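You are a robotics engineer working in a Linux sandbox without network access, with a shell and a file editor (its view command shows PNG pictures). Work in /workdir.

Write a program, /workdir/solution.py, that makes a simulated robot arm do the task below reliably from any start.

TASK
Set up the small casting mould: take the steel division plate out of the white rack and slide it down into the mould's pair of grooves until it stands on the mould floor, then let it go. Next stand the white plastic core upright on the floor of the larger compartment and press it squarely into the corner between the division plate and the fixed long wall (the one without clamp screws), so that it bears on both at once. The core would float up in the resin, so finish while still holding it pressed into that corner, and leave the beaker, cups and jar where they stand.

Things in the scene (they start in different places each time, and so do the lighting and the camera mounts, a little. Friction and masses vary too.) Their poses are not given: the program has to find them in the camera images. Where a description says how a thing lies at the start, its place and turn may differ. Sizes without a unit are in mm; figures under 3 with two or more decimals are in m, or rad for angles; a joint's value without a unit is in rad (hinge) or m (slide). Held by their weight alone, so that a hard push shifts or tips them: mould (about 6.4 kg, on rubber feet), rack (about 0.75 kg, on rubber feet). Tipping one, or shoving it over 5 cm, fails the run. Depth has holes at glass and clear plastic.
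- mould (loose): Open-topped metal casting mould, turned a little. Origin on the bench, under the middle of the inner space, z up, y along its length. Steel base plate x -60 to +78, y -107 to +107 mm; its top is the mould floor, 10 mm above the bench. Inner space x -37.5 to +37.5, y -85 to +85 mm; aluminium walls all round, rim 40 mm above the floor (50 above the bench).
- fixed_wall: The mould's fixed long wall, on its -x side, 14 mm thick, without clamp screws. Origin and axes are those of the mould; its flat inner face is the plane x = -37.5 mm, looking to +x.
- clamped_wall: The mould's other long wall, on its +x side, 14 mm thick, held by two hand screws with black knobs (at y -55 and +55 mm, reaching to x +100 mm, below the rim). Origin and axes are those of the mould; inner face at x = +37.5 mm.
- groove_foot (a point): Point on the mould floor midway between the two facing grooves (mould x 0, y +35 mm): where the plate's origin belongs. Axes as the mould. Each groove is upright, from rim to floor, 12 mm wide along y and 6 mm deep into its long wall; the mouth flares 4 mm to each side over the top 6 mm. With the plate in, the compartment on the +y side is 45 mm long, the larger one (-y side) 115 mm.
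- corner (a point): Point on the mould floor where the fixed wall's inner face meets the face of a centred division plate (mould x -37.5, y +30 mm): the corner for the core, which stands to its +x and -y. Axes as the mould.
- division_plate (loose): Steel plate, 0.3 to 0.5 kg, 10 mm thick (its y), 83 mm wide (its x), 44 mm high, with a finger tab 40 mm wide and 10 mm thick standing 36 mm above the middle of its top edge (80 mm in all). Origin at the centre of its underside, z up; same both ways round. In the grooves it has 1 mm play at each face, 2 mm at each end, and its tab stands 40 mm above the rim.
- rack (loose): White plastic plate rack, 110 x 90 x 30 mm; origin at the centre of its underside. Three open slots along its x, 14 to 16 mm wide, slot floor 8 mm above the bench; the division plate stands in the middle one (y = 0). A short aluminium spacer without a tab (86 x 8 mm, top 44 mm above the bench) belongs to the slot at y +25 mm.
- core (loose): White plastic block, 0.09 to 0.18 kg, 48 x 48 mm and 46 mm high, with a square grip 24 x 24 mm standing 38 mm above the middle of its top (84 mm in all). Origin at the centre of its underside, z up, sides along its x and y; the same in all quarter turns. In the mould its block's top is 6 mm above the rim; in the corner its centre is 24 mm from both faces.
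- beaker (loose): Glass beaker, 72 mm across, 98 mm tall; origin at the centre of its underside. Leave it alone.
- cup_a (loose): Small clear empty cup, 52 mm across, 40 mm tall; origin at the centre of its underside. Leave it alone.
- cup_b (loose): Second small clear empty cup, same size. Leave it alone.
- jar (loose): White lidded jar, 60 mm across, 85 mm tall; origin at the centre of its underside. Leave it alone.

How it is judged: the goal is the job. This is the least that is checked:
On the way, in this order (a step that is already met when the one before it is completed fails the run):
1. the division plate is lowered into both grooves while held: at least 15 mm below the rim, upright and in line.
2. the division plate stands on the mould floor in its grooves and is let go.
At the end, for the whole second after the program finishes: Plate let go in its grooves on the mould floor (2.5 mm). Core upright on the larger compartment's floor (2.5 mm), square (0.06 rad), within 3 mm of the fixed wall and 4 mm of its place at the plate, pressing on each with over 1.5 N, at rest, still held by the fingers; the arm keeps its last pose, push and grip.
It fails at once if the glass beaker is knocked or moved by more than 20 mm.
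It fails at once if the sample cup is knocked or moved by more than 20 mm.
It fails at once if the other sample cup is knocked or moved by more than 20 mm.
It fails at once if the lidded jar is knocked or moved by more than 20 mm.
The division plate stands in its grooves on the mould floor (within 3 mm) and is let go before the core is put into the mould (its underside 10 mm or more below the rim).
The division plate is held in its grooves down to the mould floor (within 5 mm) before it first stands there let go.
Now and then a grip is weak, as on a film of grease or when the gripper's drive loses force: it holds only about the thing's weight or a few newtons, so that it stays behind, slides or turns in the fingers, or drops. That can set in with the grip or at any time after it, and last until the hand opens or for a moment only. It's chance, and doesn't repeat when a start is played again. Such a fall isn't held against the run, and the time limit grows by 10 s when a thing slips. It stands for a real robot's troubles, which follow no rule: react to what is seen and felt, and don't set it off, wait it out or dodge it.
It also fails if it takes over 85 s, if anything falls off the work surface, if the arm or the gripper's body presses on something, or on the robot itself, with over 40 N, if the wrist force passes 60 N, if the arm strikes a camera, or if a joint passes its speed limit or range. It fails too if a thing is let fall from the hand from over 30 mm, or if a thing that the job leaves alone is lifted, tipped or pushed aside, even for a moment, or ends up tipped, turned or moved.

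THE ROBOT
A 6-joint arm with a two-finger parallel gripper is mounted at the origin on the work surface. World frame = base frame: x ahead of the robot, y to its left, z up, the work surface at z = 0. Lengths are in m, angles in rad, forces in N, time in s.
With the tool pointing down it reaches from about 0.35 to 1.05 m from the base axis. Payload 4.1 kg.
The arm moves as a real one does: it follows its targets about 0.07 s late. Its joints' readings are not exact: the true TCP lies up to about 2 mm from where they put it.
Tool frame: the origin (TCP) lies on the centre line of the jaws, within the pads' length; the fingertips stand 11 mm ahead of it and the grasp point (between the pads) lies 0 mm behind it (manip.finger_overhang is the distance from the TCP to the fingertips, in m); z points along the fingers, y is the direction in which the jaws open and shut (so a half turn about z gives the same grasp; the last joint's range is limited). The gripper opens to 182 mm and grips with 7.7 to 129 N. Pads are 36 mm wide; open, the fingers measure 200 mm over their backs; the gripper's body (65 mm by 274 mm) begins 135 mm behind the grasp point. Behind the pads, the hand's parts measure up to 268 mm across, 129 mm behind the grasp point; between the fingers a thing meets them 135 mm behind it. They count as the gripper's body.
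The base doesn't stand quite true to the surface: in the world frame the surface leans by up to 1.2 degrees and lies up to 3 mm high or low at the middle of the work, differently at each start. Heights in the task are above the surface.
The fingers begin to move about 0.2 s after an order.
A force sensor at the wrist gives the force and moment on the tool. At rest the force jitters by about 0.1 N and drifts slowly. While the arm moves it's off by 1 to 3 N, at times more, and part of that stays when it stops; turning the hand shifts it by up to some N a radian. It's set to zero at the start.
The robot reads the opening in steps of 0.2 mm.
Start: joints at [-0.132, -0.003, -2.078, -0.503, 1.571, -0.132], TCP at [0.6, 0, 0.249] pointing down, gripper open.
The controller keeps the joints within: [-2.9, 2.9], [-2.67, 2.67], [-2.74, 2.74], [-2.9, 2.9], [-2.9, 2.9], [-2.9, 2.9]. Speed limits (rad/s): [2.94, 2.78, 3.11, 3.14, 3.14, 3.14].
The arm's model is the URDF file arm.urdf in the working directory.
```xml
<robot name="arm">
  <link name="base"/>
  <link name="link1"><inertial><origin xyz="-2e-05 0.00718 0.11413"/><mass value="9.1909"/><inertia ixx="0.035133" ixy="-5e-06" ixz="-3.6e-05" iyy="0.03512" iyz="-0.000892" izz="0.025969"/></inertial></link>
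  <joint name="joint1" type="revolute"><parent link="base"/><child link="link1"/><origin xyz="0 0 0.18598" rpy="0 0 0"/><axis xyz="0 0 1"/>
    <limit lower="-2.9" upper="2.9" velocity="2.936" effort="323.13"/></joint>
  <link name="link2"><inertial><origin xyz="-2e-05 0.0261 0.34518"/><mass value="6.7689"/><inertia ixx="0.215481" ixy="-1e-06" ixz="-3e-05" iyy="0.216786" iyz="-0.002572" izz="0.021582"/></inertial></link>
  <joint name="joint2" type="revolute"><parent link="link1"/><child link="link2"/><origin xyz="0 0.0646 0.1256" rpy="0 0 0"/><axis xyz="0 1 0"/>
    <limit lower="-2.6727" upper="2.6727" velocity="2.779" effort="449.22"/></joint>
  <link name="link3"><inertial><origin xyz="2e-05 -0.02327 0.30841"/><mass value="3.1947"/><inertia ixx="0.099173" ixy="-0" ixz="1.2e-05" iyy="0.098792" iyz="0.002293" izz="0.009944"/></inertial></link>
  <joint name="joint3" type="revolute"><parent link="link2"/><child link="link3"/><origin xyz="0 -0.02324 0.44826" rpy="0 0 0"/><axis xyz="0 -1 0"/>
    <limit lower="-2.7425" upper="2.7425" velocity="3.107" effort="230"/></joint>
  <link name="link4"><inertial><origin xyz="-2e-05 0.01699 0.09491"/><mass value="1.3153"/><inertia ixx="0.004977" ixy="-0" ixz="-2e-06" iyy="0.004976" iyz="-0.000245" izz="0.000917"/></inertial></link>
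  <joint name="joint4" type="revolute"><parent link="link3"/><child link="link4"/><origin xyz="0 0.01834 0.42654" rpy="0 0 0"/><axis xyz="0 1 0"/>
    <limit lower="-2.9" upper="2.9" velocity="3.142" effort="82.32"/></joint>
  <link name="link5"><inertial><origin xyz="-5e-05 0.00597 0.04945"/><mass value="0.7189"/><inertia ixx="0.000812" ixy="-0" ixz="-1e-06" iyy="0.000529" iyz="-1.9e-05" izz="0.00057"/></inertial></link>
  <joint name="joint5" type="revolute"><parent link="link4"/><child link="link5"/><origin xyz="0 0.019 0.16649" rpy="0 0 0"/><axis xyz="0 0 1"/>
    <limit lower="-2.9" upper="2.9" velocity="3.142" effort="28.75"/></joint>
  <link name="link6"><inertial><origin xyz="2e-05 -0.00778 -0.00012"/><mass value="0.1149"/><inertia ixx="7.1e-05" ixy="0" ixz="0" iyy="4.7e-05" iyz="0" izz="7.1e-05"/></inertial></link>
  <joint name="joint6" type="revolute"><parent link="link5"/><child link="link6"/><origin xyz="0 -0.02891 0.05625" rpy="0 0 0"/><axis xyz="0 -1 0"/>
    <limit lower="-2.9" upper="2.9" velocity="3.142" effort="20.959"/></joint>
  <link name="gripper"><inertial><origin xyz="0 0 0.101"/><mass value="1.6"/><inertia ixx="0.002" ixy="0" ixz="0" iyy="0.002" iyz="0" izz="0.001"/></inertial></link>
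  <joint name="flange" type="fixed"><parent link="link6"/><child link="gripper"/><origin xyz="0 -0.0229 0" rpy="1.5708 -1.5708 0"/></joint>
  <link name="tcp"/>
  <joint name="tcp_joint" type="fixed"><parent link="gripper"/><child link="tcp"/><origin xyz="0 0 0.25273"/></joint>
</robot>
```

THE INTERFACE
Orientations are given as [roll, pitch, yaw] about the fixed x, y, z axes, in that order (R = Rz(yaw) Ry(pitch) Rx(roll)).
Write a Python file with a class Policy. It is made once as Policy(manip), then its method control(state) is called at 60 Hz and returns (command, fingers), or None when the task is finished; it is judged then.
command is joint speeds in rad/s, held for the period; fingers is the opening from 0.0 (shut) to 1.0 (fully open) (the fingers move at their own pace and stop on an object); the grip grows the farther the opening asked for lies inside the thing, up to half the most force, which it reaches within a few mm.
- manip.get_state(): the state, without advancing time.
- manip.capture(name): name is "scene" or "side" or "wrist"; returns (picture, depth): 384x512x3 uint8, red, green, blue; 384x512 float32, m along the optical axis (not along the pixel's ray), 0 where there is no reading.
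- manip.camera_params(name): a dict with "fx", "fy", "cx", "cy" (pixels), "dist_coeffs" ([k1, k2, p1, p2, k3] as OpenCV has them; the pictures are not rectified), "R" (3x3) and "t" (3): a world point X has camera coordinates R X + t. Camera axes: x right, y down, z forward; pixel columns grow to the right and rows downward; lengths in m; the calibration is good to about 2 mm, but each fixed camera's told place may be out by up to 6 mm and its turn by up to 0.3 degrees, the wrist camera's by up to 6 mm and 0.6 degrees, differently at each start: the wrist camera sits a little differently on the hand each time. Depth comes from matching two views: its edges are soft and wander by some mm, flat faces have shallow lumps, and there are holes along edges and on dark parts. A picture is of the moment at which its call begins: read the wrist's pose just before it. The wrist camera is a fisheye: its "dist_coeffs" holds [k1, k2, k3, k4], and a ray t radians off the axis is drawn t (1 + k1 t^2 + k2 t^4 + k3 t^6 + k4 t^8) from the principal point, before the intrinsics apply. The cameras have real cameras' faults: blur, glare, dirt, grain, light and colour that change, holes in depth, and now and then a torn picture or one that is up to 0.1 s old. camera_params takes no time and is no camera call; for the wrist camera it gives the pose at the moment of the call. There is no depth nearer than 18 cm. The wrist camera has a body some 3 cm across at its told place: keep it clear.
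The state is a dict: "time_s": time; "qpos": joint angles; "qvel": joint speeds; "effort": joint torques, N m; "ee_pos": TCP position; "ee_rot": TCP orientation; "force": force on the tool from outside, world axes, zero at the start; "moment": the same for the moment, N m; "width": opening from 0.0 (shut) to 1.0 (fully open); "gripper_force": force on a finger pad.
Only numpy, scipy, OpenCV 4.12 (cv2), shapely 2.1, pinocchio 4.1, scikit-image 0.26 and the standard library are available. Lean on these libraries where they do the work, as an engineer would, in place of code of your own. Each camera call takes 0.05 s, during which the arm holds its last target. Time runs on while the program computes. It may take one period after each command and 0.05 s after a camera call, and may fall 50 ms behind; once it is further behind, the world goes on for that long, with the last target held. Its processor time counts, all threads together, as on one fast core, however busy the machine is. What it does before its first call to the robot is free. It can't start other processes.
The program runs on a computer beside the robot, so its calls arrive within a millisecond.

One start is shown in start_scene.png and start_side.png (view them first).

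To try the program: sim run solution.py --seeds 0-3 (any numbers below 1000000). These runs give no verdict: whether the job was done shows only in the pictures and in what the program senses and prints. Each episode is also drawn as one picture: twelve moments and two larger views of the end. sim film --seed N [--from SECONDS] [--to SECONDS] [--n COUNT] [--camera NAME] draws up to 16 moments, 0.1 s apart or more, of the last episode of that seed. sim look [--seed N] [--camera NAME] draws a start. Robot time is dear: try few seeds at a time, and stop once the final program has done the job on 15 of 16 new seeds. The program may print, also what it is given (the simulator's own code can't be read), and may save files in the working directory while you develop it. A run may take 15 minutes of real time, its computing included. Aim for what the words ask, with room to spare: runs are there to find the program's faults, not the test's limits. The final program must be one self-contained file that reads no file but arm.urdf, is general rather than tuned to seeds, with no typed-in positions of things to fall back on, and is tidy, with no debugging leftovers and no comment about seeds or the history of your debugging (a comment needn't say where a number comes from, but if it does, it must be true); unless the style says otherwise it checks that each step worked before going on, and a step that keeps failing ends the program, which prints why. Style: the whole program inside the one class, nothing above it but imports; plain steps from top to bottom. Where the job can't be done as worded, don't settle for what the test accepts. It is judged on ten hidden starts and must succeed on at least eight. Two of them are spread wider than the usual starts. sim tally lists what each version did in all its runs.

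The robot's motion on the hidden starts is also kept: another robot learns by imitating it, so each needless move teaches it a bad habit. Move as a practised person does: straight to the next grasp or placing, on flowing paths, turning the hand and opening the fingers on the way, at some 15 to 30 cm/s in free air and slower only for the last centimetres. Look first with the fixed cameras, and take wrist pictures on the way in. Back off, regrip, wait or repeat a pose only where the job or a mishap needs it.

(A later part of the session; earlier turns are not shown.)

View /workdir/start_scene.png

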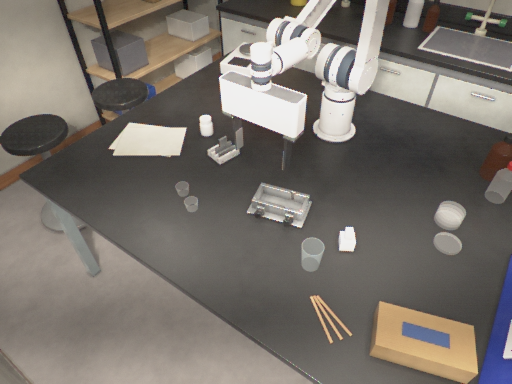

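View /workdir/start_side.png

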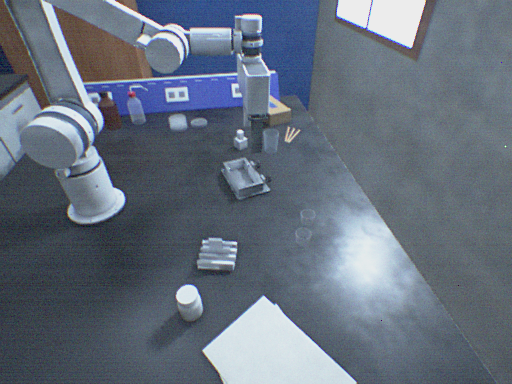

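```bash
cd /workdir/dev; cat > e12.py <<'E'
from ed import *
rep('''        if self.shape is self.PLATE:
            self.mould = self.measured(points, self.MOULD[:4], self.mould) or self.mould
            self.other = self.CORE, self.measured(points, *self.other) or self.other[1]
''','''        mould = self.measured(points, self.MOULD[:4], self.mould, 1200) or self.mould
        if self.shape is self.PLATE:
            self.mould, self.other = mould, (self.CORE, self.measured(points, *self.other) or self.other[1])
        elif np.linalg.norm(mould.act(self.GROOVE_FOOT) - self.mould.act(self.GROOVE_FOOT)) > 0.003:
            self.mould, self.other = mould, (self.PLATE, mould * self.upright(self.GROOVE_FOOT, 0))
''')
fn('choose_grip','''
    def choose_grip(self):
        """The best free grip on a thing that lies awkwardly: its pose, the grip and its width."""
        options = [(self.thing * self.upright([0, 0, 0], spin), self.square, 2 * self.shape[1, 3], 0)
                   for spin in np.arange(0, 6, self.symmetry())]
        options += [(self.thing, *grip) for grip in (self.plate_grips if self.shape is self.PLATE else self.core_grips)]
        slants = np.arccos(np.clip([-thing.rotation[2] @ grip.rotation[:, 2] for thing, grip, _, _ in options], -1, 1))
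        order = np.argsort([option[3] for option in options] + slants ** 2)
        half_turn = self.upright([0, 0, 0], np.pi)
        for margin, k in product((0.005, 0.002), order[slants[order] < 0.95]):
            thing, grip, width, _ = options[k]
            if not (self.fingers_clear(thing * grip, width, margin)
                    and self.fingers_clear(self.backed(thing * grip, self.STAND_OFF), max(width, 0.05), margin)):
                continue
            ways = [(thing, grip), (thing * half_turn, grip) if grip is self.square else (thing, grip * half_turn)]
            for thing, grip in sorted(ways, key=lambda way: abs(self.vector(way[0] * way[1])[5] - self.goal[5])):
                if self.arm_clear(thing * grip) and self.arm_clear(self.backed(thing * grip, self.STAND_OFF)):
                    return thing, grip, width
        raise self.Mishap("it lies where the hand cannot get at it")
''')
rep('def fingers_clear(self, hand, width):','def fingers_clear(self, hand, width, margin=0.001):')
rep('shape).min() > 0.0015','shape).min() > margin')
rep('if self.fingers_clear(self.thing * self.square, width):','if self.fingers_clear(self.thing * self.square, width) and self.arm_clear(self.thing * self.square):')
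rep('''        elbow_end = self.data.oMi[4].translation
        return (self.data.oMf[self.tcp].isApprox(self.bench * hand, 1e-3)
                and np.all(np.abs(q) < self.model.upperPositionLimit - 0.15) and abs(np.sin(q[4])) > 0.3
                and elbow_end[2] > 0.17 and np.linalg.norm(elbow_end[:2]) > 0.21)''','''        x, y, z = self.data.oMi[4].translation      # the forearm's lower end
        return (self.data.oMf[self.tcp].isApprox(self.bench * hand, 1e-3) and abs(np.sin(q[4])) > 0.3
                and z > (0.17 if np.hypot(x, y) > 0.21 else 0.33))''')
rep('''            q = q + step / max(1, np.abs(step).max() / 0.4)
''','''            q = np.clip(q + step / max(1, np.abs(step).max() / 0.4), -self.joint_range, self.joint_range)
''')
rep('''        size = np.round(''','''        self.joint_range = self.model.upperPositionLimit - 0.025
        size = np.round(''')
rep('0.36 / np.linalg.norm(above)','0.41 / np.linalg.norm(above)')
rep('''(places[:, 0] > 0.35) & (np.abs(places[:, 1]) < 0.5) & (np.linalg.norm(places, axis=1) < 0.78)]''','''(np.abs(places[:, 1]) < 0.5) & (np.abs(np.linalg.norm(places, axis=1) - 0.62) < 0.16)]''')
E
python3 e12.py; cp ../solution.py v_debug.py; python3 - <<'E'
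import re
s=open('/workdir/solution.py').read()
s=re.sub(r"^ +print\('.*\n","",s,flags=re.M)
open('/workdir/solution.py','w').write(s)
E
cat ../solution.py | head -420
```

```bash
cd /workdir; tail -n +421 solution.py; awk 'length>120' solution.py
```

```text
from collections import deque
from itertools import product

import cv2
import numpy as np
import pinocchio as pin
from scipy import ndimage
from scipy.optimize import least_squares
from scipy.spatial.transform import Rotation


class Policy:
    """Sets the division plate into the mould, then holds the core pressed into the corner.

    All poses are in the bench frame (z = 0 on the leaning work surface). The job is a
    generator that yields one command per control period.
    """

    class Mishap(Exception):
        """A step did not work."""

    DT = 1 / 60
    LAG = 0.082             # from giving a command until the arm is there
    FULL_OPENING = 0.182
    SENSOR_TO_TCP = 0.253
    FIRM = 40               # a sound grip presses harder than this
    ATTEMPTS = 7

    # Shapes are unions of boxes: x from, x to, y from, y to, z from, z to.
    MOULD = np.array([[-51.5, -37.5, -99, 99, 10, 50], [37.5, 51.5, -99, 99, 10, 50],
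                      [-37.5, 37.5, -99, -85, 10, 50], [-37.5, 37.5, 85, 99, 10, 50],
                      [-60, 78, -107, 107, 0, 10],
                      [52, 100, -71, -39, 10, 46], [52, 100, 39, 71, 10, 46]]) / 1000
    PLATE = np.array([[-41.5, 41.5, -5, 5, 0, 44], [-20, 20, -5, 5, 44, 80]]) / 1000
    FULL_RACK = np.array([[-55, 55, -45, 45, 0, 30], [-41.5, 41.5, -5, 5, 8, 52],
                          [-20, 20, -5, 5, 52, 88]]) / 1000
    RACK = np.array([[-55, 55, -45, -32.5, 0, 30], [-55, 55, -17.5, -7.5, 0, 30],
                     [-55, 55, 7.5, 17.5, 0, 30], [-55, 55, 32.5, 45, 0, 30], [-55, 55, -45, 45, 0, 8],
                     [-52, 52, 19, 31, 8, 44], [-52, 52, -31, -19, 8, 44]]) / 1000  # spacer on either side
    CORE = np.array([[-24, 24, -24, 24, 0, 46], [-12, 12, -12, 12, 46, 84]]) / 1000
    HAND_BODY = np.array([[-33, 33, -137, 137, -253, -129], [-50, 50, -50, 50, -330, -253],
                          [65, 105, -7, 33, -252, -212]]) / 1000   # gripper, wrist and camera
    PAD_HALF_WIDTH, FINGERTIP = 0.018, 0.011
    FLOOR, RIM, TAB_TOP, TALLEST = 0.010, 0.050, 0.090, 0.098
    GROOVE_FOOT = np.array([0, 0.035, FLOOR])
    CORE_PLACE = np.array([-0.0135, 0.007, FLOOR])      # with the plate's play taken up
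    GRIP_HEIGHT = 0.064                                 # of the TCP above a thing's underside
    STAND_OFF = 0.055                                   # of the hand from a grip, for the wrist picture
    DOWN = np.diag([1.0, -1.0, -1.0])

    AREA, CELL = np.array([[0.25, -0.65], [1.05, 0.65]]), 0.004     # of the height map
    # The twist axes along which a fit may move a shape.
    ON_BENCH, IN_JAWS, SHIFTED, FREE = [0, 1, 5], [0, 2, 4], [0, 1, 2], [0, 1, 2, 3, 4, 5]

    def __init__(self, manip):
        cv2.setNumThreads(1)
        self.model = pin.buildModelFromUrdf("arm.urdf")
        self.data = self.model.createData()
        self.tcp = self.model.getFrameId("tcp")
        self.joint_range = self.model.upperPositionLimit - 0.025
        size = np.round((self.AREA[1] - self.AREA[0]) / self.CELL).astype(int)
        self.cells = self.AREA[0] + self.CELL * np.dstack(np.indices(size))
        self.square = pin.SE3(self.DOWN, np.array([0, 0, self.GRIP_HEIGHT]))    # the working grip
        self.finger_points = np.array(list(product(
            np.linspace(-1, 1, 5) * self.PAD_HALF_WIDTH, (-0.016, -0.002, 0.002, 0.016),
            self.FINGERTIP - np.arange(0, 0.1, 0.007))))
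        self.plate_grips = self.sample_grips(self.PLATE, weight=4.5)
        self.core_grips = self.sample_grips(self.CORE, weight=1.7)
        self.manip = manip
        self.rays = {}
        self.clock, self.strokes, self.sinking = 0.0, [], 0.0
        self.history, self.forces = deque(maxlen=12), deque(maxlen=10)
        self.pull = np.zeros(6)
        self.opening, self.gripped_width = self.FULL_OPENING, None
        self.touching = self.overloaded = self.fallen = False
        self.script = self.job()

    def control(self, state):
        self.state = state
        return next(self.script, None)

    # ------------------------------------------------------------------ the job

    def job(self):
        self.q, self.sent = self.state["qpos"].copy(), self.state["qpos"].copy()
        try:
            self.survey()
            self.goal = self.vector(self.hand(), 0)
            self.pose = self.goal.copy()
            self.other = (self.CORE, self.core_start)
            yield from self.persist("plate", self.PLATE, self.plate_start, self.set_plate)
            self.other = (self.PLATE, self.thing)
            yield from self.persist("core", self.CORE, self.core_start, self.set_core)
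            print("Done: the plate stands in its grooves and the core is held in the corner.")
        except self.Mishap as why:
            print(f"Stopped: {why}.")

    def persist(self, name, shape, start, step):
        """Do a step with one thing; after a mishap, find the thing again and repeat."""
        self.shape, self.thing = shape, start
        self.forget(start)
        for attempt in range(self.ATTEMPTS):
            try:
                if attempt:
                    yield from self.recover()
                yield from step()
                return
            except self.Mishap as why:
                print(f"{self.state['time_s']:.1f} s, {name}: {why}.")
                self.halt()
        raise self.Mishap(f"the {name} could not be set in {self.ATTEMPTS} attempts")

    def set_plate(self):
        yaw = self.nearest(self.yaw(self.mould), self.azimuth(self.mould), np.pi)
        foot = self.upright(self.GROOVE_FOOT, yaw - self.yaw(self.mould))
        yield from self.pick((self.goal[5] + yaw) / 2)
        for _ in range(4):
            yield from self.carry(self.raised(self.mould * foot, 0.06), self.RIM)
            self.check_grip(self.check_mould())
            shift = yield from self.slide_into_grooves(self.mould * foot)
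            if shift is None:
                break
            foot.translation[0] += shift
        else:
            raise self.Mishap("it does not enter the grooves")
        yield from self.release()
        self.check_seated(self.mould * foot)

    def slide_into_grooves(self, seat):
        """Lower the plate to the floor. If it is stopped higher up, returns the way to shift it."""
        felt = yield from self.lower(seat, snug=True)
        self.thing = self.hand() * self.held
        height = self.thing.translation[2] - self.FLOOR
        if height < 0.004:
            return None
        print(f"The plate is stopped {1000 * height:.0f} mm above the floor.")
        self.touching = False
        # The moment about the plate's underside tells which end stands on the rim.
        lever = self.thing.translation - self.hand().act(np.array([0, 0, -self.SENSOR_TO_TCP]))
        moment = self.state["moment"] - self.rest_moment - np.cross(lever, self.felt())
        return 0.0015 * np.sign(moment @ self.mould.rotation[:, 1])

    def check_seated(self, seat):
        for _ in range(3):
            points = self.glance()
            self.thing, count = self.fit(points[points[:, 2] > self.RIM + 0.002], self.PLATE, seat,
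                                         self.SHIFTED, (0.01, 0.003))
            if count > 100 and np.all(np.abs(seat.actInv(self.thing).translation) < [0.005, 0.004, 0.0025]):
                self.obstacles[self.footprint(self.PLATE, self.thing, 0.004)] = self.RIM + 0.004
                self.obstacles[self.footprint(self.PLATE[1:], self.thing, 0.004)] = self.TAB_TOP
                return
        raise self.Mishap("it is not seen standing in the grooves")

    def set_core(self):
        # The jaws end up across the mould, where the fingers stay clear of the plate's tab.
        across = self.nearest(self.yaw(self.mould) + np.pi / 2, self.azimuth(self.mould), np.pi)
        spot = self.mould * self.upright(self.CORE_PLACE + [0.006, -0.007, 0], across - self.yaw(self.mould))
        yield from self.pick(across if self.in_compartment() else (self.goal[5] + across) / 2)
        if self.in_compartment() and abs(self.goal[5] - across) < 0.3:
            # It was only taken again where it stood, so it need not leave the mould.
            yield from self.wait(self.move(self.hand_for(self.raised(spot, 0.005)), 0.7))
        else:
            yield from self.carry(self.raised(spot, 0.06), self.TAB_TOP)
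            self.check_grip(self.glance())
        felt = yield from self.lower(spot)
        if (self.hand() * self.held).translation[2] > self.FLOOR + 0.005:
            raise self.Mishap("it is stopped above the floor")
        fault = yield from self.press_into_corner()
        if fault:
            self.thing = self.hand() * self.held
            yield from self.release()
            raise self.Mishap(fault)

    def in_compartment(self):
        x, y, z = self.mould.actInv(self.thing).translation
        return abs(x) < 0.03 and -0.07 < y < 0.015 and z < self.FLOOR + 0.005 and self.tilt(self.thing) < 0.01

    def press_into_corner(self):
        """Push until wall, plate and floor all push back steadily; returns what went wrong, if anything."""
        inward, advancing, steady = np.array([-1, 1, -1]), np.zeros(3, bool), 0
        floor = (self.hand() * self.held).translation[2]
        self.goal[2] += 0.001       # takes the weight off, so that the core slides easily
        for _ in range(round(7 / self.DT)):
            push = -inward * (self.mould.rotation.T @ self.felt())
            gap = inward * ([*self.CORE_PLACE[:2], floor] - self.mould.actInv(self.hand() * self.held).translation)
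            if self.state["gripper_force"] < self.FIRM:
                return "the grip is weak"
            if gap.min() < -0.0045:
                return "it slides in the fingers"
            # Each face must take clearly more than friction on the other two could account for.
            # The band is wide, since the joints stick and slip.
            least = np.r_[np.clip(2.5 + 0.37 * (push[1::-1] + max(push[2], 0)), 7, 12), 1 if gap[2] > 0.0005 else -8]
            too_hard = push > [24, 24, 13]
            advancing = push < least + advancing * [1.2, 1.2, 0]
            pace = np.clip(3 * gap, [0.004, 0.004, 0.003], 0.016) * (0.3 if too_hard[:2].any() else 1)
            speed = advancing * pace - too_hard * [0.008, 0.008, 0.005]
            steady = 0 if speed.any() else steady + 1
            if steady > 18:
                return self.check_corner()
            self.goal[:3] += self.mould.rotation @ (inward * speed) * self.DT
            yield from self.tick()
        return "the push does not settle"

    def check_corner(self):
        expected = self.hand() * self.held
        points = self.loose(self.glance())
        core, count = self.fit(points, self.CORE, expected, self.IN_JAWS, (0.008, 0.003), self.view)
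        off = self.mould.actInv(core).translation - self.CORE_PLACE
        if np.any(np.abs(off) > [0.004, 0.004, 0.003]) or self.tilt(core) > 0.06:
            return "it is not seen standing in the corner"
        if count > 100 and abs(self.view.actInv(core).translation[0]) > 0.005:
            return "it sits so far aside in the fingers that they may bear on the plate"
        return None

    # ------------------------------------------------------------ handling a thing

    def pick(self, wished_yaw):
        """Take the thing squarely by its tab or grip; one that lies awkwardly is stood up first."""
        width = 2 * self.shape[1, 3]
        for _ in range(4):
            if self.tilt(self.thing) < 0.01:
                yaw = self.nearest(self.yaw(self.thing), wished_yaw, self.symmetry())
                self.thing = self.upright(self.thing.translation, yaw)
                if self.fingers_clear(self.thing * self.square, width) and self.arm_clear(self.thing * self.square):
                    yield from self.grasp(self.square, width)
                    return
            self.thing, grip, grip_width = self.choose_grip()
            yield from self.grasp(grip, grip_width)
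            if grip is self.square:
                return
            yield from self.put_on_bench()
        raise self.Mishap("it cannot be stood up")

    def grasp(self, grip, width):
        """Come in along the fingers, correcting the aim by a wrist picture on the way, and close."""
        standing = self.tilt(self.thing) < 0.01 and grip is self.square
        self.opening = max(0.06, width + 0.012)
        yield from self.reach(self.vector(self.backed(self.thing * grip, self.STAND_OFF)))
        if not standing:
            yield from self.finish()
        for _ in range(3):
            points = self.loose(self.glance())
            if standing:
                above = points[:, 2] - self.thing.translation[2]
                seen, _ = self.fit(points[above > 0.042], self.shape, self.thing, self.ON_BENCH, (0.02,))
                seen, count = self.fit(points[above > 0.026], self.shape, seen, self.ON_BENCH, (0.003,))
            else:
                seen, count = self.fit(points, self.shape, self.thing, self.FREE, (0.006, 0.003))
            if count > 120 and self.fingers_clear(seen * grip, width):
                break
            yield from self.tick()
        else:
            raise self.Mishap("it is not seen standing free where it should be")
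        self.thing, self.opening = seen, width + (0.02 if standing else 0.012)
        self.move(self.vector(self.backed(seen * grip, self.STAND_OFF)), 0.4)
        if standing:
            yield from self.wait(self.move(self.vector(seen * grip), 0.75) - 0.17)
            yield from self.line_up(seen * grip)
        else:
            yield from self.creep_to(seen * grip)
        yield from self.close(grip, width)

    def creep_to(self, hand):
        """Feel the way down the last millimetres to a grip that lies close above something."""
        hand = self.raised(hand, np.clip(self.level, -0.002, 0.002))
        yield from self.wait(self.move(self.vector(self.raised(hand, 0.004)), 1.4) + 0.1)
        self.tare()
        self.touching = True
        while self.goal[2] > hand.translation[2] and self.felt()[2] < 2.5:
            self.goal[2] -= 0.004 * self.DT
            yield from self.tick()
        if self.felt()[2] >= 2.5:
            self.goal[2] += 0.0015

    def close(self, grip, width):
        self.opening, self.touching = width - 0.01, True
        for _ in range(45):
            yield from self.tick()
            if self.state["gripper_force"] > self.FIRM:
                break
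        # The jaws centre and square the thing; it keeps its offsets along the pads.
        aimed = self.raised(self.thing, np.clip(self.level, -0.002, 0.002)) * grip
        offset = pin.log6(self.hand().actInv(aimed)).vector
        self.held = pin.exp6(offset * np.isin(range(6), self.IN_JAWS)) * grip.inverse()
        if self.state["gripper_force"] < self.FIRM or abs(self.width() - width) > 0.004:
            raise self.Mishap("the grip is not firm")
        self.gripped_width, self.touching = width, False
        self.up, _ = self.way_up(self.shape, grip, width)

    def release(self):
        self.gripped_width, self.touching, closed = None, True, self.width()
        self.opening = max(0.06, self.width() + 0.02)
        for _ in range(45):
            yield from self.tick()
            if self.width() > min(self.opening - 0.005, closed + 0.025):
                break
        self.touching = False

    def check_mould(self):
        """Measure the mould from close by; returns the picture's points."""
        for _ in range(3):
            points = self.glance()
            seen = self.measured(points, self.MOULD[:4], self.mould, 800)
            if seen:
                self.mould = seen
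                return points
        raise self.Mishap("the mould is not seen")

    def check_grip(self, points):
        """See whether the thing has slid or turned in the fingers, and allow for it."""
        points, expected, fits = self.loose(points), self.view * self.held, []
        for slid in (0, 0.012, 0.024):
            seen, count = self.fit(points, self.shape, self.raised(expected, -slid), self.IN_JAWS,
                                   (0.008, 0.003), self.view)
            fits.append((count, seen))
            if count > 200 and np.linalg.norm(seen.translation - expected.translation) < 0.003:
                break
        count, seen = max(fits, key=lambda found: found[0])
        if count > 80 and np.linalg.norm(seen.translation - expected.translation) > 0.0012:
            self.held = self.view.actInv(seen)

    def lower(self, pose, snug=False):
        """Let the held thing down until it is stopped, giving way sideways; True if that was felt."""
        goal, level = self.hand_for(pose), pose.translation[2]
        hang, speed = goal[2] - level, max(self.sinking, 0)
        self.halt()
        # Something that has slid down in the fingers must first be lifted clear of the rim.
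        start = max(self.goal[2], self.RIM + 0.008 + hang) if snug else self.goal[2]
        lining_up = self.duration(np.linalg.norm(goal[:2] - self.goal[:2]), np.abs(goal - self.goal)[3:].max())
        self.move(np.r_[goal[:2], start, goal[3:]], max(0.4, lining_up))
        if lining_up > 0.4 or start > self.pose[2]:
            yield from self.finish()
        self.tare()
        for _ in range(round(8 / self.DT)):
            hand, force = self.hand().translation, self.felt()
            planned, height = self.goal[2] - hang, hand[2] - hang
            if force[2] > (3.5 if height < level + 0.003 else 8):
                self.halt()
                self.touching = True
                return True
            if height < level - 0.004:
                break
            if level + 0.003 < height < level + 0.008 and np.abs(force).max() < 3:
                self.tare()
            limit = np.interp(planned - level, [0.002, 0.005, 0.025], [0.008, 0.03, 0.1])
            off = np.abs(pose.rotation[:2, :2].T @ (hand[:2] - goal[:2]))
            if height > self.RIM - 0.002 and level > 0:
                # Slow down at the rim, the more so while the hand is out of line.
                entry = np.interp(np.max(off / ([0.001, 0.0025] if snug else 0.003)), [1, 1.6],
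                                  [0.02 if snug else 0.07, 0.006])
                limit = min(limit, np.interp(planned - self.RIM, [0.005, 0.03], [entry, 0.1]))
            speed = np.clip(limit, speed - 0.8 * self.DT, speed + 0.3 * self.DT)
            sideways = (force[:2] - np.clip(force[:2], -3, 3)) * (height < self.RIM)
            self.touching = sideways.any()
            self.goal[:3] += np.r_[np.clip(0.002 * sideways, -0.015, 0.015), -speed] * self.DT
            yield from self.tick()
        return False

    # ------------------------------------------------------------------ mishaps

    def recover(self):
        """Put down what is still held, or else find out where and how the thing lies."""
        if self.gripped_width:
            yield from self.put_on_bench()
            return
        if self.opening < self.width():
            yield from self.release()
        self.touching = False
        place, yaw = self.thing.act(self.square.translation)[:2], self.goal[5]
        views = [(0.2, 0.07, 0), (0.24, 0.07, np.pi / 2)]       # height, step back and turn of the hand
        if not self.fallen:
            views.insert(0, (0.125, 0, 0))
        for height, back, turn in views:
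            if self.pose[2] > self.TALLEST + 0.015:
                self.opening = self.FULL_OPENING if back else max(0.08, self.opening)
            yaw -= turn * np.sign(yaw - self.azimuth(self.hand()))
            above = place - back * np.array([np.cos(yaw), np.sin(yaw)])
            above *= max(1, 0.41 / np.linalg.norm(above))
            yield from self.reach(np.r_[above, max(height, self.goal[2]), 0, 0, yaw])
            yield from self.finish()
            if self.locate(self.glance(0.3)):
                return
        raise self.Mishap("it cannot be found")

    def locate(self, points):
        """Fit the thing, lying any way, to the largest lump of points that nothing else explains."""
        self.rack = self.measured(points, self.RACK[:4], self.rack) or self.rack
        mould = self.measured(points, self.MOULD[:4], self.mould, 1200) or self.mould
        if self.shape is self.PLATE:
            self.mould, self.other = mould, (self.CORE, self.measured(points, *self.other) or self.other[1])
        elif np.linalg.norm(mould.act(self.GROOVE_FOOT) - self.mould.act(self.GROOVE_FOOT)) > 0.003:
            self.mould, self.other = mould, (self.PLATE, mould * self.upright(self.GROOVE_FOOT, 0))
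        loose = self.loose(points)
        if len(loose) < 150:
            return False
        labels = ndimage.label(ndimage.binary_dilation(self.height_map(loose) > 0))[0][self.cell_of(loose)]
        lump = loose[labels == np.bincount(labels).argmax()]
        centre = lump.mean(axis=0)
        near = points[np.linalg.norm(points[:, :2] - centre[:2], axis=1) < 0.09][::3]
        fits = []
        for roll, pitch, turns in ((0, 0, 3), (0.8, 0, 8), (np.pi / 2, 0, 8), (0, 1.0, 6)):
            for yaw in np.linspace(0, 2 * np.pi if roll or pitch else self.symmetry(), turns, endpoint=False):
                turn = pin.rpy.rpyToMatrix(roll, pitch, yaw)
                below = [0, 0, self.shape[0, 3] * np.sin(roll) * 0.8]
                start = pin.SE3(turn, centre - below - turn @ [0, 0, 0.055 - 0.02 * np.sin(roll)])
                pose, _ = self.fit(lump[::1 + len(lump) // 200], self.shape, start, self.FREE, (0.05, 0.006))
                fits.append((self.agreement(pose, lump, near), pose))
            if max(score for score, _ in fits) > 0.85:
                break
        pose, _ = self.fit(lump, self.shape, max(fits, key=lambda found: found[0])[1], self.FREE, (0.003,))
        if len(lump) < 150 or self.agreement(pose, lump, near) < 0.78:
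            return False
        self.thing, self.fallen = pose, False
        if self.tilt(pose) < 0.06:
            middle = pose.act(np.array([0, 0, 0.06]))
            self.thing = self.upright(middle - [0, 0, 0.06], self.yaw(pose))
        return True

    def agreement(self, pose, lump, near):
        """Share of the lump that lies on the thing, less what the thing would have hidden."""
```

```text
        on_it = np.mean(np.abs(self.distance(self.into(pose, lump), self.shape)) < 0.002)
        sight = self.eye - near
        sight /= np.linalg.norm(sight, axis=1, keepdims=True)
        ahead = near + np.arange(0.004, 0.1, 0.005)[:, None, None] * sight
        hidden = self.distance(self.into(pose, ahead.reshape(-1, 3)), self.shape).reshape(len(ahead), -1) < -0.002
        return on_it - 3 * hidden.any(axis=0).sum() / len(lump)

    def choose_grip(self):
        """The best free grip on a thing that lies awkwardly: its pose, the grip and its width."""
        options = [(self.thing * self.upright([0, 0, 0], spin), self.square, 2 * self.shape[1, 3], 0)
                   for spin in np.arange(0, 6, self.symmetry())]
        options += [(self.thing, *grip) for grip in (self.plate_grips if self.shape is self.PLATE else self.core_grips)]
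        slants = np.arccos(np.clip([-thing.rotation[2] @ grip.rotation[:, 2] for thing, grip, _, _ in options], -1, 1))
        order = np.argsort([option[3] for option in options] + slants ** 2)
        half_turn = self.upright([0, 0, 0], np.pi)
        for margin, k in product((0.005, 0.002), order[slants[order] < 0.95]):
            thing, grip, width, _ = options[k]
            if not (self.fingers_clear(thing * grip, width, margin)
                    and self.fingers_clear(self.backed(thing * grip, self.STAND_OFF), max(width, 0.05), margin)):
                continue
            ways = [(thing, grip), (thing * half_turn, grip) if grip is self.square else (thing, grip * half_turn)]
            for thing, grip in sorted(ways, key=lambda way: abs(self.vector(way[0] * way[1])[5] - self.goal[5])):
                if self.arm_clear(thing * grip) and self.arm_clear(self.backed(thing * grip, self.STAND_OFF)):
                    return thing, grip, width
        raise self.Mishap("it lies where the hand cannot get at it")

    def sample_grips(self, shape, weight):
        """Grips on opposite faces of a shape that can set it down again: grip, width, price."""
        volumes = np.prod(shape[:, 1::2] - shape[:, 0::2], axis=1)
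        centre = np.average(shape[:, 1::2] + shape[:, 0::2], axis=0, weights=volumes) / 2
        grips = []
        for box, axis, angle in product(shape, range(3), np.radians(np.arange(0, 360, 15))):
            width = box[5] if axis == 2 else 2 * box[2 * axis + 1]
            ticks = [np.arange(low + 0.0005, high, 0.001) for low, high in box.reshape(3, 2)]
            ticks[axis] = [width / 2 * (axis == 2)]
            jaw = np.eye(3)[axis]
            ahead = Rotation.from_rotvec(angle * jaw).apply(np.eye(3)[axis - 1])
            turn = np.column_stack([np.cross(jaw, ahead), jaw, ahead])
            face = np.stack(np.meshgrid(*ticks), axis=-1).reshape(-1, 3) @ turn
            middle, steps = face[:, 0].mean(), np.arange(-8, 9) * 0.006
            for aside, depth in product(middle + steps, (0.007, 0.0125, 0.02, 0.028)):
                strip = face[np.abs(face[:, 0] - aside) < self.PAD_HALF_WIDTH]
                tip = strip[:, 2].min(initial=1) + depth
                patch = strip[strip[:, 2] < tip]
                if len(patch) < 50:
                    continue
                # The weight's moment about the pads, against what their friction can take.
                lever = np.linalg.norm((centre @ turn - patch.mean(axis=0))[::2])
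                strain = weight * lever / (40 * np.linalg.norm(patch.std(axis=0)))
                grip = pin.SE3(turn, turn @ [aside, face[0, 1], tip - self.FINGERTIP])
                if strain < 1.2 and self.distance(self.fingers(grip, width), shape).min() > 0.001:
                    up, slant = self.way_up(shape, grip, width)
                    if up is not None:
                        grips.append((grip, width, (1 if up[2] else 3) + slant / 2 + strain))
        return grips

    def way_up(self, shape, grip, width):
        """The thing's axis that points up once a grip has set it down, and the hand's slant then."""
        fingers = self.fingers(grip, width)
        sides = [[0, 1, 0], [0, -1, 0]] + [[1, 0, 0], [-1, 0, 0]] * (shape is self.CORE)
        for up, bottom, most in [([0, 0, 1], 0, 1.25)] + [(side, shape[0, 2], 0.9) for side in sides]:
            slant = np.arccos(np.clip(-grip.rotation[:, 2] @ up, -1, 1))
            if slant < most and np.min(fingers @ up) > bottom + 0.001:
                return np.array(up), slant
        return None, None

    def put_on_bench(self):
        """Put the held thing on a free part of the bench: standing if the grip allows, else lying."""
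        self.touching = False
        spot = self.free_spot()
        yield from self.carry(self.raised(spot, 0.035), self.TALLEST, everywhere=True)
        yield from self.finish()
        self.check_grip(self.glance())
        yield from self.lower(spot)
        self.thing = spot
        yield from self.release()
        self.move(np.r_[self.goal[:2], self.TALLEST + 0.04, self.goal[3:]])
        while self.pose[2] < self.TALLEST + 0.02:
            yield from self.tick()

    def free_spot(self):
        """The nearest pose on the bench with room for the held thing and the hand."""
        attitude, radius, turns = pin.SE3.Identity(), 0.08, np.arange(8) * np.pi / 4
        if not self.up[2]:
            # Laid across the arm's reach, it can be taken again with a slanted hand.
            turn = np.array([np.cross([0, 0, 1], self.up), [0, 0, 1], self.up], float)
            attitude = pin.SE3(turn, np.array([0, -0.04, self.shape[0, 3]]))
            radius, turns = 0.11, np.array([0, np.pi])
        room = ndimage.distance_transform_edt(self.obstacles < 0.009) * self.CELL
        places = self.cells[::5, ::5][room[::5, ::5] > radius]
        places = places[(np.abs(places[:, 1]) < 0.5) & (np.abs(np.linalg.norm(places, axis=1) - 0.62) < 0.16)]
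        for x, y in sorted(places, key=lambda place: np.linalg.norm(place - self.goal[:2])):
            spots = [self.upright([x, y, 0], np.arctan2(y, x) + turn) * attitude for turn in turns]
            for spot in sorted(spots, key=lambda pose: abs(self.hand_for(pose)[5] - self.goal[5])):
                if self.arm_clear(spot * self.held.inverse()):
                    return spot
        raise self.Mishap("there is no room to put it down")

    def fingers(self, hand, width):
        """Points all over both fingers, opened for a grip."""
        spread = self.finger_points + np.outer(np.sign(self.finger_points[:, 1]), [0, width / 2, 0])
        return self.onto(hand, spread)

    def fingers_clear(self, hand, width, margin=0.001):
        """Whether the fingers stay off the bench and off all other things."""
        fingers = self.fingers(hand, width)
        return (np.all(fingers[:, 2] > self.bystanders[self.cell_of(fingers)])
                and all(self.distance(self.into(pose, fingers), shape).min() > margin
                        for shape, pose in self.fixtures()))

    def arm_clear(self, hand):
        """Whether the arm can hold a hand pose, clear of the bench, the things on it and its own base."""
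        tops = np.dstack([self.cells, ndimage.maximum_filter(self.obstacles, 3)])[::3, ::3].reshape(-1, 3)
        tops = np.vstack([tops, tops[tops[:, 2] > 0.05] * [1, 1, 0.5]])
        if self.distance(self.into(hand, tops), self.HAND_BODY).min() < 0.012:
            return False
        q = self.q
        for between in np.linspace(self.pose, self.vector(hand), 8)[1:]:
            q = self.solve(self.frame(between), q, 4)
        pin.framesForwardKinematics(self.model, self.data, q)
        x, y, z = self.data.oMi[4].translation      # the forearm's lower end
        return (self.data.oMf[self.tcp].isApprox(self.bench * hand, 1e-3) and abs(np.sin(q[4])) > 0.3
                and z > (0.17 if np.hypot(x, y) > 0.21 else 0.33))

    # ------------------------------------------------------------------- seeing

    def survey(self):
        """Find the bench and the things with all three cameras, before moving."""
        for _ in range(3):
            views = [self.capture(name) for name in ("scene", "side")]
            clouds = [self.cloud(*view) for view in views]
            planes = [self.bench_plane(points) for points in clouds]
            plane = np.mean(planes, axis=0)
            self.bench = pin.SE3(self.turn_between([0, 0, 1], [*-plane[:2], 1]), np.array([0, 0, plane[2]]))
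            for points, own in zip(clouds, planes):
                points[:, 2] -= points[:, :2] @ own[:2] + own[2]
            points = np.vstack([*clouds, self.calibrate_wrist()])
            points = points[np.all((points > [*self.AREA[0], 0.004]) & (points < [*self.AREA[1], 0.13]), axis=1)]
            heights = self.height_map(points)
            glass = self.glass_map(views)
            self.obstacles = np.maximum(ndimage.median_filter(heights, 3), glass)
            found = [self.search(heights, points, shape, period) for shape, period in
                     ((self.MOULD, 2 * np.pi), (self.FULL_RACK, np.pi), (self.CORE, np.pi / 2))]
            if all(pose is not None for pose in found):
                self.mould, self.rack, self.core_start = found
                self.plate_start = self.raised(self.rack, 0.008)
                others = np.maximum(ndimage.grey_opening(heights, 4), glass)
                self.bystanders = ndimage.maximum_filter(others * (others > 0.02), 7)
                self.bystanders[self.footprint(self.CORE, self.core_start, 0.025)] = 0
                self.bystanders[self.footprint(self.RACK, self.rack, 0.005)] = 0
                return
        raise self.Mishap("the cameras do not find the mould, the rack and the core")

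    def calibrate_wrist(self):
        """Correct the wrist camera's tilt by the bench, and its place by the open fingers."""
        hand = self.bench * self.hand()
        for _ in range(3):
            points = self.cloud(*self.capture("wrist"))
            normal = [*-self.bench_plane(points)[:2], 1]
            turn = self.turn_between(hand.rotation.T @ normal, hand.rotation.T @ self.bench.rotation[:, 2])
            local = self.into(hand, points)
            turned, marks = local @ turn.T, []
            for side in (1, -1):
                finger = turned[(np.abs(turned - [0, side * 0.093, -0.016]) < [0.03, 0.016, 0.038]).all(axis=1)]
                if len(finger) > 400:
                    behind = side * (finger[:, 1] - np.median(finger[:, 1]))
                    pad, edge = finger[np.abs(behind) < 0.0015], finger[(behind > 0.002) & (behind < 0.007)]
                    if len(edge) > 15:
                        marks.append([np.median(edge[:, 0]), np.median(pad[:, 1]) - side * self.width() / 2,
                                      np.percentile(pad[:, 2], 99)])
            if len(marks) == 2:
                break
        # Soft depth edges make the fingers look 2 mm shorter than they are.
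        true_mark = np.array([self.PAD_HALF_WIDTH, 0, self.FINGERTIP - 0.002])
        self.wrist_fix = pin.SE3(turn, true_mark - np.mean(marks or [true_mark], axis=0))
        points = self.onto(self.hand() * self.wrist_fix, local)
        level = self.bench_plane(points) @ [0.6, 0, 1]
        self.bench.translation[2] += level
        return points - [0, 0, level]

    def fixtures(self):
        return (self.MOULD, self.mould), (self.RACK, self.rack), self.other

    def loose(self, points):
        """The points that belong to nothing but the thing being handled."""
        points = points[points[:, 2] > 0.0075]
        points = points[self.bystanders[self.cell_of(points)] == 0]
        for shape, pose in self.fixtures():
            near = np.flatnonzero(np.sum((points - pose.translation) ** 2, axis=1) < 0.15 ** 2)
            points = np.delete(points, near[self.distance(self.into(pose, points[near]), shape) < 0.004], axis=0)
        return points

    def capture(self, name):
        camera = self.manip.camera_params(name)
        return name, camera, self.manip.capture(name)[1]

    def cloud(self, name, camera, depth):
        """World points of a depth picture."""
        if name not in self.rays:
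            v, u = np.indices(depth.shape)
            xy = np.dstack([(u - camera["cx"]) / camera["fx"], (v - camera["cy"]) / camera["fy"]])
            if name == "wrist":
                angles = np.linspace(0, 1.5, 1500)
                drawn = angles * np.polyval([*camera["dist_coeffs"][3::-1], 1], angles ** 2)
                radius = np.linalg.norm(xy, axis=2) + 1e-9
                xy *= (np.tan(np.interp(radius, drawn, angles)) / radius)[..., None]
            else:
                xy = cv2.undistortPoints(xy.reshape(-1, 1, 2), np.eye(3), camera["dist_coeffs"]).reshape(xy.shape)
            self.rays[name] = np.dstack([xy, np.ones_like(depth)])
        seen = depth > 0
        return (self.rays[name][seen] * depth[seen][:, None] - camera["t"]) @ camera["R"]

    def glance(self, radius=0.2):
        """Wrist points around the hand, without the fingers, levelled on the bench they show."""
        self.state = self.manip.get_state()
        hand = self.hand()
        name, camera, depth = self.capture("wrist")
        to_hand = self.wrist_fix * (self.bench * hand).inverse()
        local = self.onto(to_hand, self.cloud(name, camera, depth))
        local = local[local[:, 0] ** 2 + local[:, 1] ** 2 < radius ** 2]
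        fingers = (local[:, 2] < 0.016) & (np.abs(local[:, 0]) < 0.024) & (
            np.abs(local[:, 1]) > self.width() / 2 - 0.001)
        points = self.onto(hand, local[~fingers])
        low = points[np.abs(points[:, 2]) < 0.02, 2]
        level = np.median(low[np.abs(low - np.percentile(low, 25)) < 0.004]) if len(low) > 200 else 0.0
        self.view, self.level = self.raised(hand, -level), level
        self.eye = (self.view * to_hand).act(-camera["R"].T @ camera["t"])
        return points - [0, 0, level]

    @staticmethod
    def bench_plane(points):
        """Coefficients of z = a x + b y + c."""
        points = points[::7]
        points = points[(points[:, 0] > 0.3) & (points[:, 0] < 0.95) & (np.abs(points[:, 1]) < 0.55)]
        terms = np.c_[points[:, :2], np.ones(len(points))]
        plane = np.zeros(3)
        for band in (0.025, 0.012, 0.006, 0.004):
            near = np.abs(terms @ plane - points[:, 2]) < band
            plane = np.linalg.lstsq(terms[near], points[near, 2], rcond=None)[0]
        return plane

    def cell_of(self, points):
        index = np.round((points[:, :2] - self.AREA[0]) / self.CELL).astype(int)
        return tuple(np.clip(index, 0, np.array(self.cells.shape[:2]) - 1).T)

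    def height_map(self, points):
        heights = np.zeros(self.cells.shape[:2], np.float32)
        np.maximum.at(heights, self.cell_of(points), points[:, 2].astype(np.float32))
        return ndimage.grey_closing(heights, 2)

    def glass_map(self, views):
        """Clear things leave holes in the depth: mark what both fixed cameras see as a hole."""
        heights = np.zeros(self.cells.shape[:2], np.float32)
        holes = [cv2.morphologyEx(np.uint8(depth == 0), cv2.MORPH_OPEN, np.ones((4, 4))) for _, _, depth in views]
        for probe, top in ((0.02, 0.04), (0.07, self.TALLEST)):
            points = self.onto(self.bench, np.insert(self.cells.reshape(-1, 2), 2, probe, axis=1))
            clear = np.ones(len(points), bool)
            for (_, camera, _), hole in zip(views, holes):
                x, y, z = (points @ camera["R"].T + camera["t"]).T
                pixels = [camera["fy"] * y / z + camera["cy"], camera["fx"] * x / z + camera["cx"]]
                clear &= ndimage.map_coordinates(hole, pixels, order=0) > 0
            heights[clear.reshape(heights.shape)] = top
        return heights

    def search(self, heights, points, shape, period):
        """Best standing pose of a shape in the height map, which it is then wiped from."""
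        half = int(np.hypot(np.abs(shape[:, :2]).max(), np.abs(shape[:, 2:4]).max()) / self.CELL) + 4
        gx, gy = np.mgrid[-half:half + 1, -half:half + 1] * self.CELL
        matches = []
        for yaw in np.arange(-period / 2, period / 2, np.radians(10)):
            x, y = np.cos(yaw) * gx + np.sin(yaw) * gy, np.cos(yaw) * gy - np.sin(yaw) * gx
            model = np.max([(x > b[0]) * (x < b[1]) * (y > b[2]) * (y < b[3]) * b[5] for b in shape], axis=0)
            window = cv2.dilate((model > 0).astype(float), np.ones((5, 5)))
            misfit = 1 + (cv2.filter2D(heights ** 2, -1, window)
                          - 2 * cv2.filter2D(heights, -1, model)) / np.sum(model ** 2)
            cell = np.unravel_index(misfit.argmin(), misfit.shape)
            matches.append((misfit[cell], *self.cells[cell], yaw))
        misfit, x, y, yaw = min(matches)
        if misfit > 0.65:
            return None
        pose, _ = self.fit(points[points[:, 2] > 0.015], shape, self.upright([x, y, 0], yaw), self.ON_BENCH, (0.01,))
        heights[self.footprint(shape, pose, 0.008)] = 0
        return pose

    def footprint(self, shape, pose, margin):
        """Cells of the height map under a standing shape."""
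        local = (self.cells - pose.translation[:2]) @ pose.rotation[:2, :2]
        return np.all((local > shape[:, [0, 2]].min(axis=0) - margin)
                      & (local < shape[:, [1, 3]].max(axis=0) + margin), axis=2)

    def forget(self, start):
        """Take the thing to be handled off the obstacle map; the rack and its spacer stay."""
        under = self.footprint(self.shape, start, 0.016)
        self.obstacles[under] = np.minimum(self.obstacles[under], 0.044 if self.shape is self.PLATE else 0)

    def measured(self, points, shape, pose, enough=500):
        """The corrected pose of something standing, or None if too little of it is seen."""
        points = points[(points[:, 2] > 0.016) & (points[:, 2] < pose.translation[2] + shape[:, 5].max() + 0.004)]
        pose, count = self.fit(points, shape, pose, self.ON_BENCH, (0.015, 0.003))
        return pose if count > enough else None

    def fit(self, points, shape, pose, axes, gates, about=None):
        """Move a shape along some twist axes onto the points; returns its pose and their number."""
        basis = (pose.actInv(about) if about else pin.SE3.Identity()).action
        twists = basis @ np.diag([1, 1, 1, 20, 20, 20])[:, axes] / 1000
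        points = points[np.sum((points - pose.translation) ** 2, axis=1) < 0.15 ** 2]
        for gate in gates:
            local = self.into(pose, points)
            local = local[np.abs(self.distance(local, shape)) < gate]
            if len(local) < 20:
                return pose, 0
            some = local[::1 + len(local) // 900]
            step = least_squares(lambda s: 1000 * self.distance(self.into(pin.exp6(twists @ s), some), shape),
                                 np.zeros(len(axes)), loss="cauchy", f_scale=350 * gate, ftol=1e-3, max_nfev=15).x
            pose = pose * pin.exp6(twists @ step)
        return pose, len(local)

    @staticmethod
    def distance(points, shape):
        """Signed distance of points from a shape."""
        points = np.ascontiguousarray(points.T)
        beyond = np.maximum(shape[:, 0::2, None] - points, points - shape[:, 1::2, None])
        outside = np.sqrt(np.sum(np.maximum(beyond, 0) ** 2, axis=1))
        return np.min(outside + np.minimum(beyond.max(axis=1), 0), axis=0)

    # ------------------------------------------------------------------- moving

    def reach(self, goal):
        """Take the empty hand to a goal, with the fingertips above everything."""
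        yield from self.travel(goal, np.full(40, self.TALLEST + 0.015), 0.025)

    def carry(self, pose, barrier, everywhere=False):
        """Take the held thing to a pose, over what is in the way and over a barrier near the end."""
        goal = self.hand_for(pose)
        line = np.linspace(self.goal[:3], goal[:3], 40)
        under = ndimage.maximum_filter(self.obstacles, 29)[self.cell_of(line)]
        near_end = np.linalg.norm(line[:, :2] - goal[:2], axis=1) < 0.09
        under = np.clip(under, barrier * (near_end | everywhere), self.TALLEST)
        yield from self.travel(goal, under + 0.008 + max(goal[2] - pose.translation[2], 0.05), 0.025)

    def travel(self, goal, lowest, headroom):
        """Rise, cross and descend in one arch that keeps above `lowest`, given along the way.

        It returns on the way down, once the hand is over the goal.
        """
        start = self.goal.copy()
        span, turn = np.linalg.norm(goal[:2] - start[:2]), np.abs(goal - start)[3:].max()
        if span < 0.012 and turn < 0.15:
            yield from self.wait(self.move(goal))
            return
        top = max(start[2], goal[2], lowest.max() + headroom)
        rise, crossing = self.duration(top - start[2]), self.duration(np.linalg.norm(goal[:3] - start[:3]), turn)
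        times = np.linspace(0, crossing, 60)
        share = self.ease(times, crossing)
        lowest = np.interp(share, np.linspace(0, 1, len(lowest)), lowest)
        lowest[np.minimum(share, 1 - share) * (span + 0.04 * turn) < 0.002] = 0
        for delay in np.arange(0, rise + 0.03, 0.03):
            heights = start[2] + (top - start[2]) * self.ease(times + delay, rise)
            if np.all(heights >= lowest):
                break
        earliest = np.clip(crossing + 0.4 - max(0.9, (top - goal[2]) / 0.04), 0, crossing - 0.03)
        for onset in np.arange(earliest, crossing, 0.03):
            fall = max(self.duration(top - goal[2]), crossing + 0.4 - onset)
            if np.all(heights - (top - goal[2]) * self.ease(times - onset, fall) >= lowest):
                break
        self.move(np.r_[start[:2], top, start[3:]], rise)
        yield from self.wait(delay)
        self.move(np.r_[goal[:2], top, goal[3:]], crossing)
        yield from self.wait(onset)
        self.move(goal, fall)
        yield from self.wait(crossing + 0.08 - onset)

    def move(self, goal, duration=None):
        """Add a smooth stroke to those under way, so that they blend; returns its duration."""
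        step = goal - self.goal
        duration = duration or self.duration(np.linalg.norm(step[:3]), np.abs(step[3:]).max())
        self.strokes.append((self.clock, duration, step))
        self.goal = self.goal + step
        return duration

    @staticmethod
    def duration(length, angle=0.0):
        length = max(length, 0.17 * angle, 0.002)
        return length / 0.26 + 0.5 if length > 0.13 else np.sqrt(length / 0.13)

    @staticmethod
    def ease(time, duration):
        """Share of a stroke that is done: steady speed between two cosine ramps."""
        ramp, time = min(0.5, duration / 2), np.clip(time, 0, duration)
        up, down = np.minimum(time, ramp), np.maximum(time - duration + ramp, 0)
        lost = (up + down) / 2 + ramp / (2 * np.pi) * (np.sin(np.pi * up / ramp) - np.sin(np.pi * down / ramp))
        return (time - lost) / (duration - ramp)

    def halt(self):
        self.strokes, self.goal = [], self.pose.copy()

    def wait(self, duration):
        for _ in range(round(duration / self.DT)):
            yield from self.tick()

    def line_up(self, hand):
        """Go on until the jaws are really about to be centred on their goal."""
        for k in range(30):
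            if np.all(np.abs(hand.actInv(self.hand()).translation[:2]) < [0.004, 0.0025]):
                break
            yield from self.tick()

    def finish(self):
        while self.strokes:
            yield from self.tick()
        yield from self.wait(0.15)

    def tick(self):
        """One control period along the strokes, watching grip and force."""
        self.clock += self.DT
        self.strokes = [stroke for stroke in self.strokes if self.clock < stroke[0] + stroke[1]]
        pose = self.goal - sum((1 - self.ease(self.clock - start, duration)) * step
                               for start, duration, step in self.strokes)
        self.pose, self.sinking = pose, (self.pose[2] - pose[2]) / self.DT
        self.q = self.solve(self.frame(self.pose), self.q, 2)
        self.history.append([self.state["time_s"], *self.q])
        if not self.touching:
            # Joint friction leaves the arm some mm off its targets, so aim a little past them.
            times, *joints = np.transpose(self.history)
            error = [np.interp(times[-1] - self.LAG, times, joint) for joint in joints] - self.state["qpos"]
            self.pull += 0.3 * (0.6 * np.clip(error, -0.02, 0.02) - self.pull)
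        speeds = (self.q + self.pull - self.sent) / self.DT
        speeds /= max(1, np.abs(speeds).max() / 2.2)
        self.sent += speeds * self.DT
        yield speeds, self.opening / self.FULL_OPENING

        self.forces.append([*self.state["force"], *self.state["moment"]])
        if self.gripped_width and self.width() < self.gripped_width - 0.005:
            was, self.thing, self.gripped_width = self.thing, self.hand() * self.held, None
            self.fallen = np.linalg.norm((self.thing.translation - was.translation)[:2]) > 0.04
            raise self.Mishap("it slipped out of the fingers")
        force = np.linalg.norm(np.array(self.forces)[-2:, :3], axis=1).min()
        if force < 8:
            self.overloaded = False
        if force > (40 if self.gripped_width or self.touching else 16) and not self.overloaded:
            self.overloaded, self.pose = True, self.vector(self.hand(), self.pose[5])
            raise self.Mishap("the hand ran into something")

    def solve(self, hand, q, steps):
        """Joints that put the hand at a pose, by Newton steps from q."""
        target = self.bench * hand
        for _ in range(steps):
            jacobian = pin.computeFrameJacobian(self.model, self.data, q, self.tcp)
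            pin.framesForwardKinematics(self.model, self.data, q)
            step = np.linalg.solve(jacobian, pin.log6(self.data.oMf[self.tcp].actInv(target)).vector)
            q = np.clip(q + step / max(1, np.abs(step).max() / 0.4), -self.joint_range, self.joint_range)
        return q

    # --------------------------------------------------------- senses and geometry

    def hand(self):
        return self.bench.actInv(pin.SE3(pin.rpy.rpyToMatrix(self.state["ee_rot"]), self.state["ee_pos"]))

    def width(self):
        return self.state["width"] * self.FULL_OPENING

    def tare(self):
        self.rest_force, self.rest_moment = np.split(np.mean(self.forces, axis=0), 2)

    def felt(self):
        return self.bench.rotation.T @ (self.state["force"] - self.rest_force)

    def frame(self, vector):
        """Hand pose of [x, y, z, roll, pitch, yaw]; zero angles point straight down."""
        return pin.SE3(pin.rpy.rpyToMatrix(vector[3:]) @ self.DOWN, vector[:3])

    def vector(self, hand, near_yaw=None):
        roll, pitch, yaw = pin.rpy.matrixToRpy(hand.rotation @ self.DOWN)
        near_yaw = self.azimuth(hand) if near_yaw is None else near_yaw
        return np.r_[hand.translation, roll, pitch, self.nearest(yaw, near_yaw, 2 * np.pi)]

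    def hand_for(self, pose):
        """Where the hand must be for the held thing to have a pose."""
        return self.vector(pose * self.held.inverse())

    def symmetry(self):
        return np.pi if self.shape is self.PLATE else np.pi / 2

    @staticmethod
    def backed(hand, distance):
        return pin.SE3(hand.rotation, hand.translation - distance * hand.rotation[:, 2])

    @staticmethod
    def upright(position, yaw):
        return pin.SE3(pin.rpy.rpyToMatrix(0, 0, yaw), np.array(position, float))

    @staticmethod
    def raised(pose, height):
        return pin.SE3(pose.rotation, pose.translation + [0, 0, height])

    @staticmethod
    def yaw(pose):
        return np.arctan2(pose.rotation[1, 0], pose.rotation[0, 0])

    @staticmethod
    def tilt(pose):
        return np.arccos(np.clip(pose.rotation[2, 2], -1, 1))

    @staticmethod
    def azimuth(pose):
        return np.arctan2(pose.translation[1], pose.translation[0])

    @staticmethod
    def nearest(angle, to, period):
        return angle + period * np.round((to - angle) / period)

    @staticmethod
    def into(pose, points):
        return (points - pose.translation) @ pose.rotation

    @staticmethod
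    def onto(pose, points):
        return points @ pose.rotation.T + pose.translation

    @staticmethod
    def turn_between(source, target):
        return Rotation.align_vectors([target], [source])[0].as_matrix()
```

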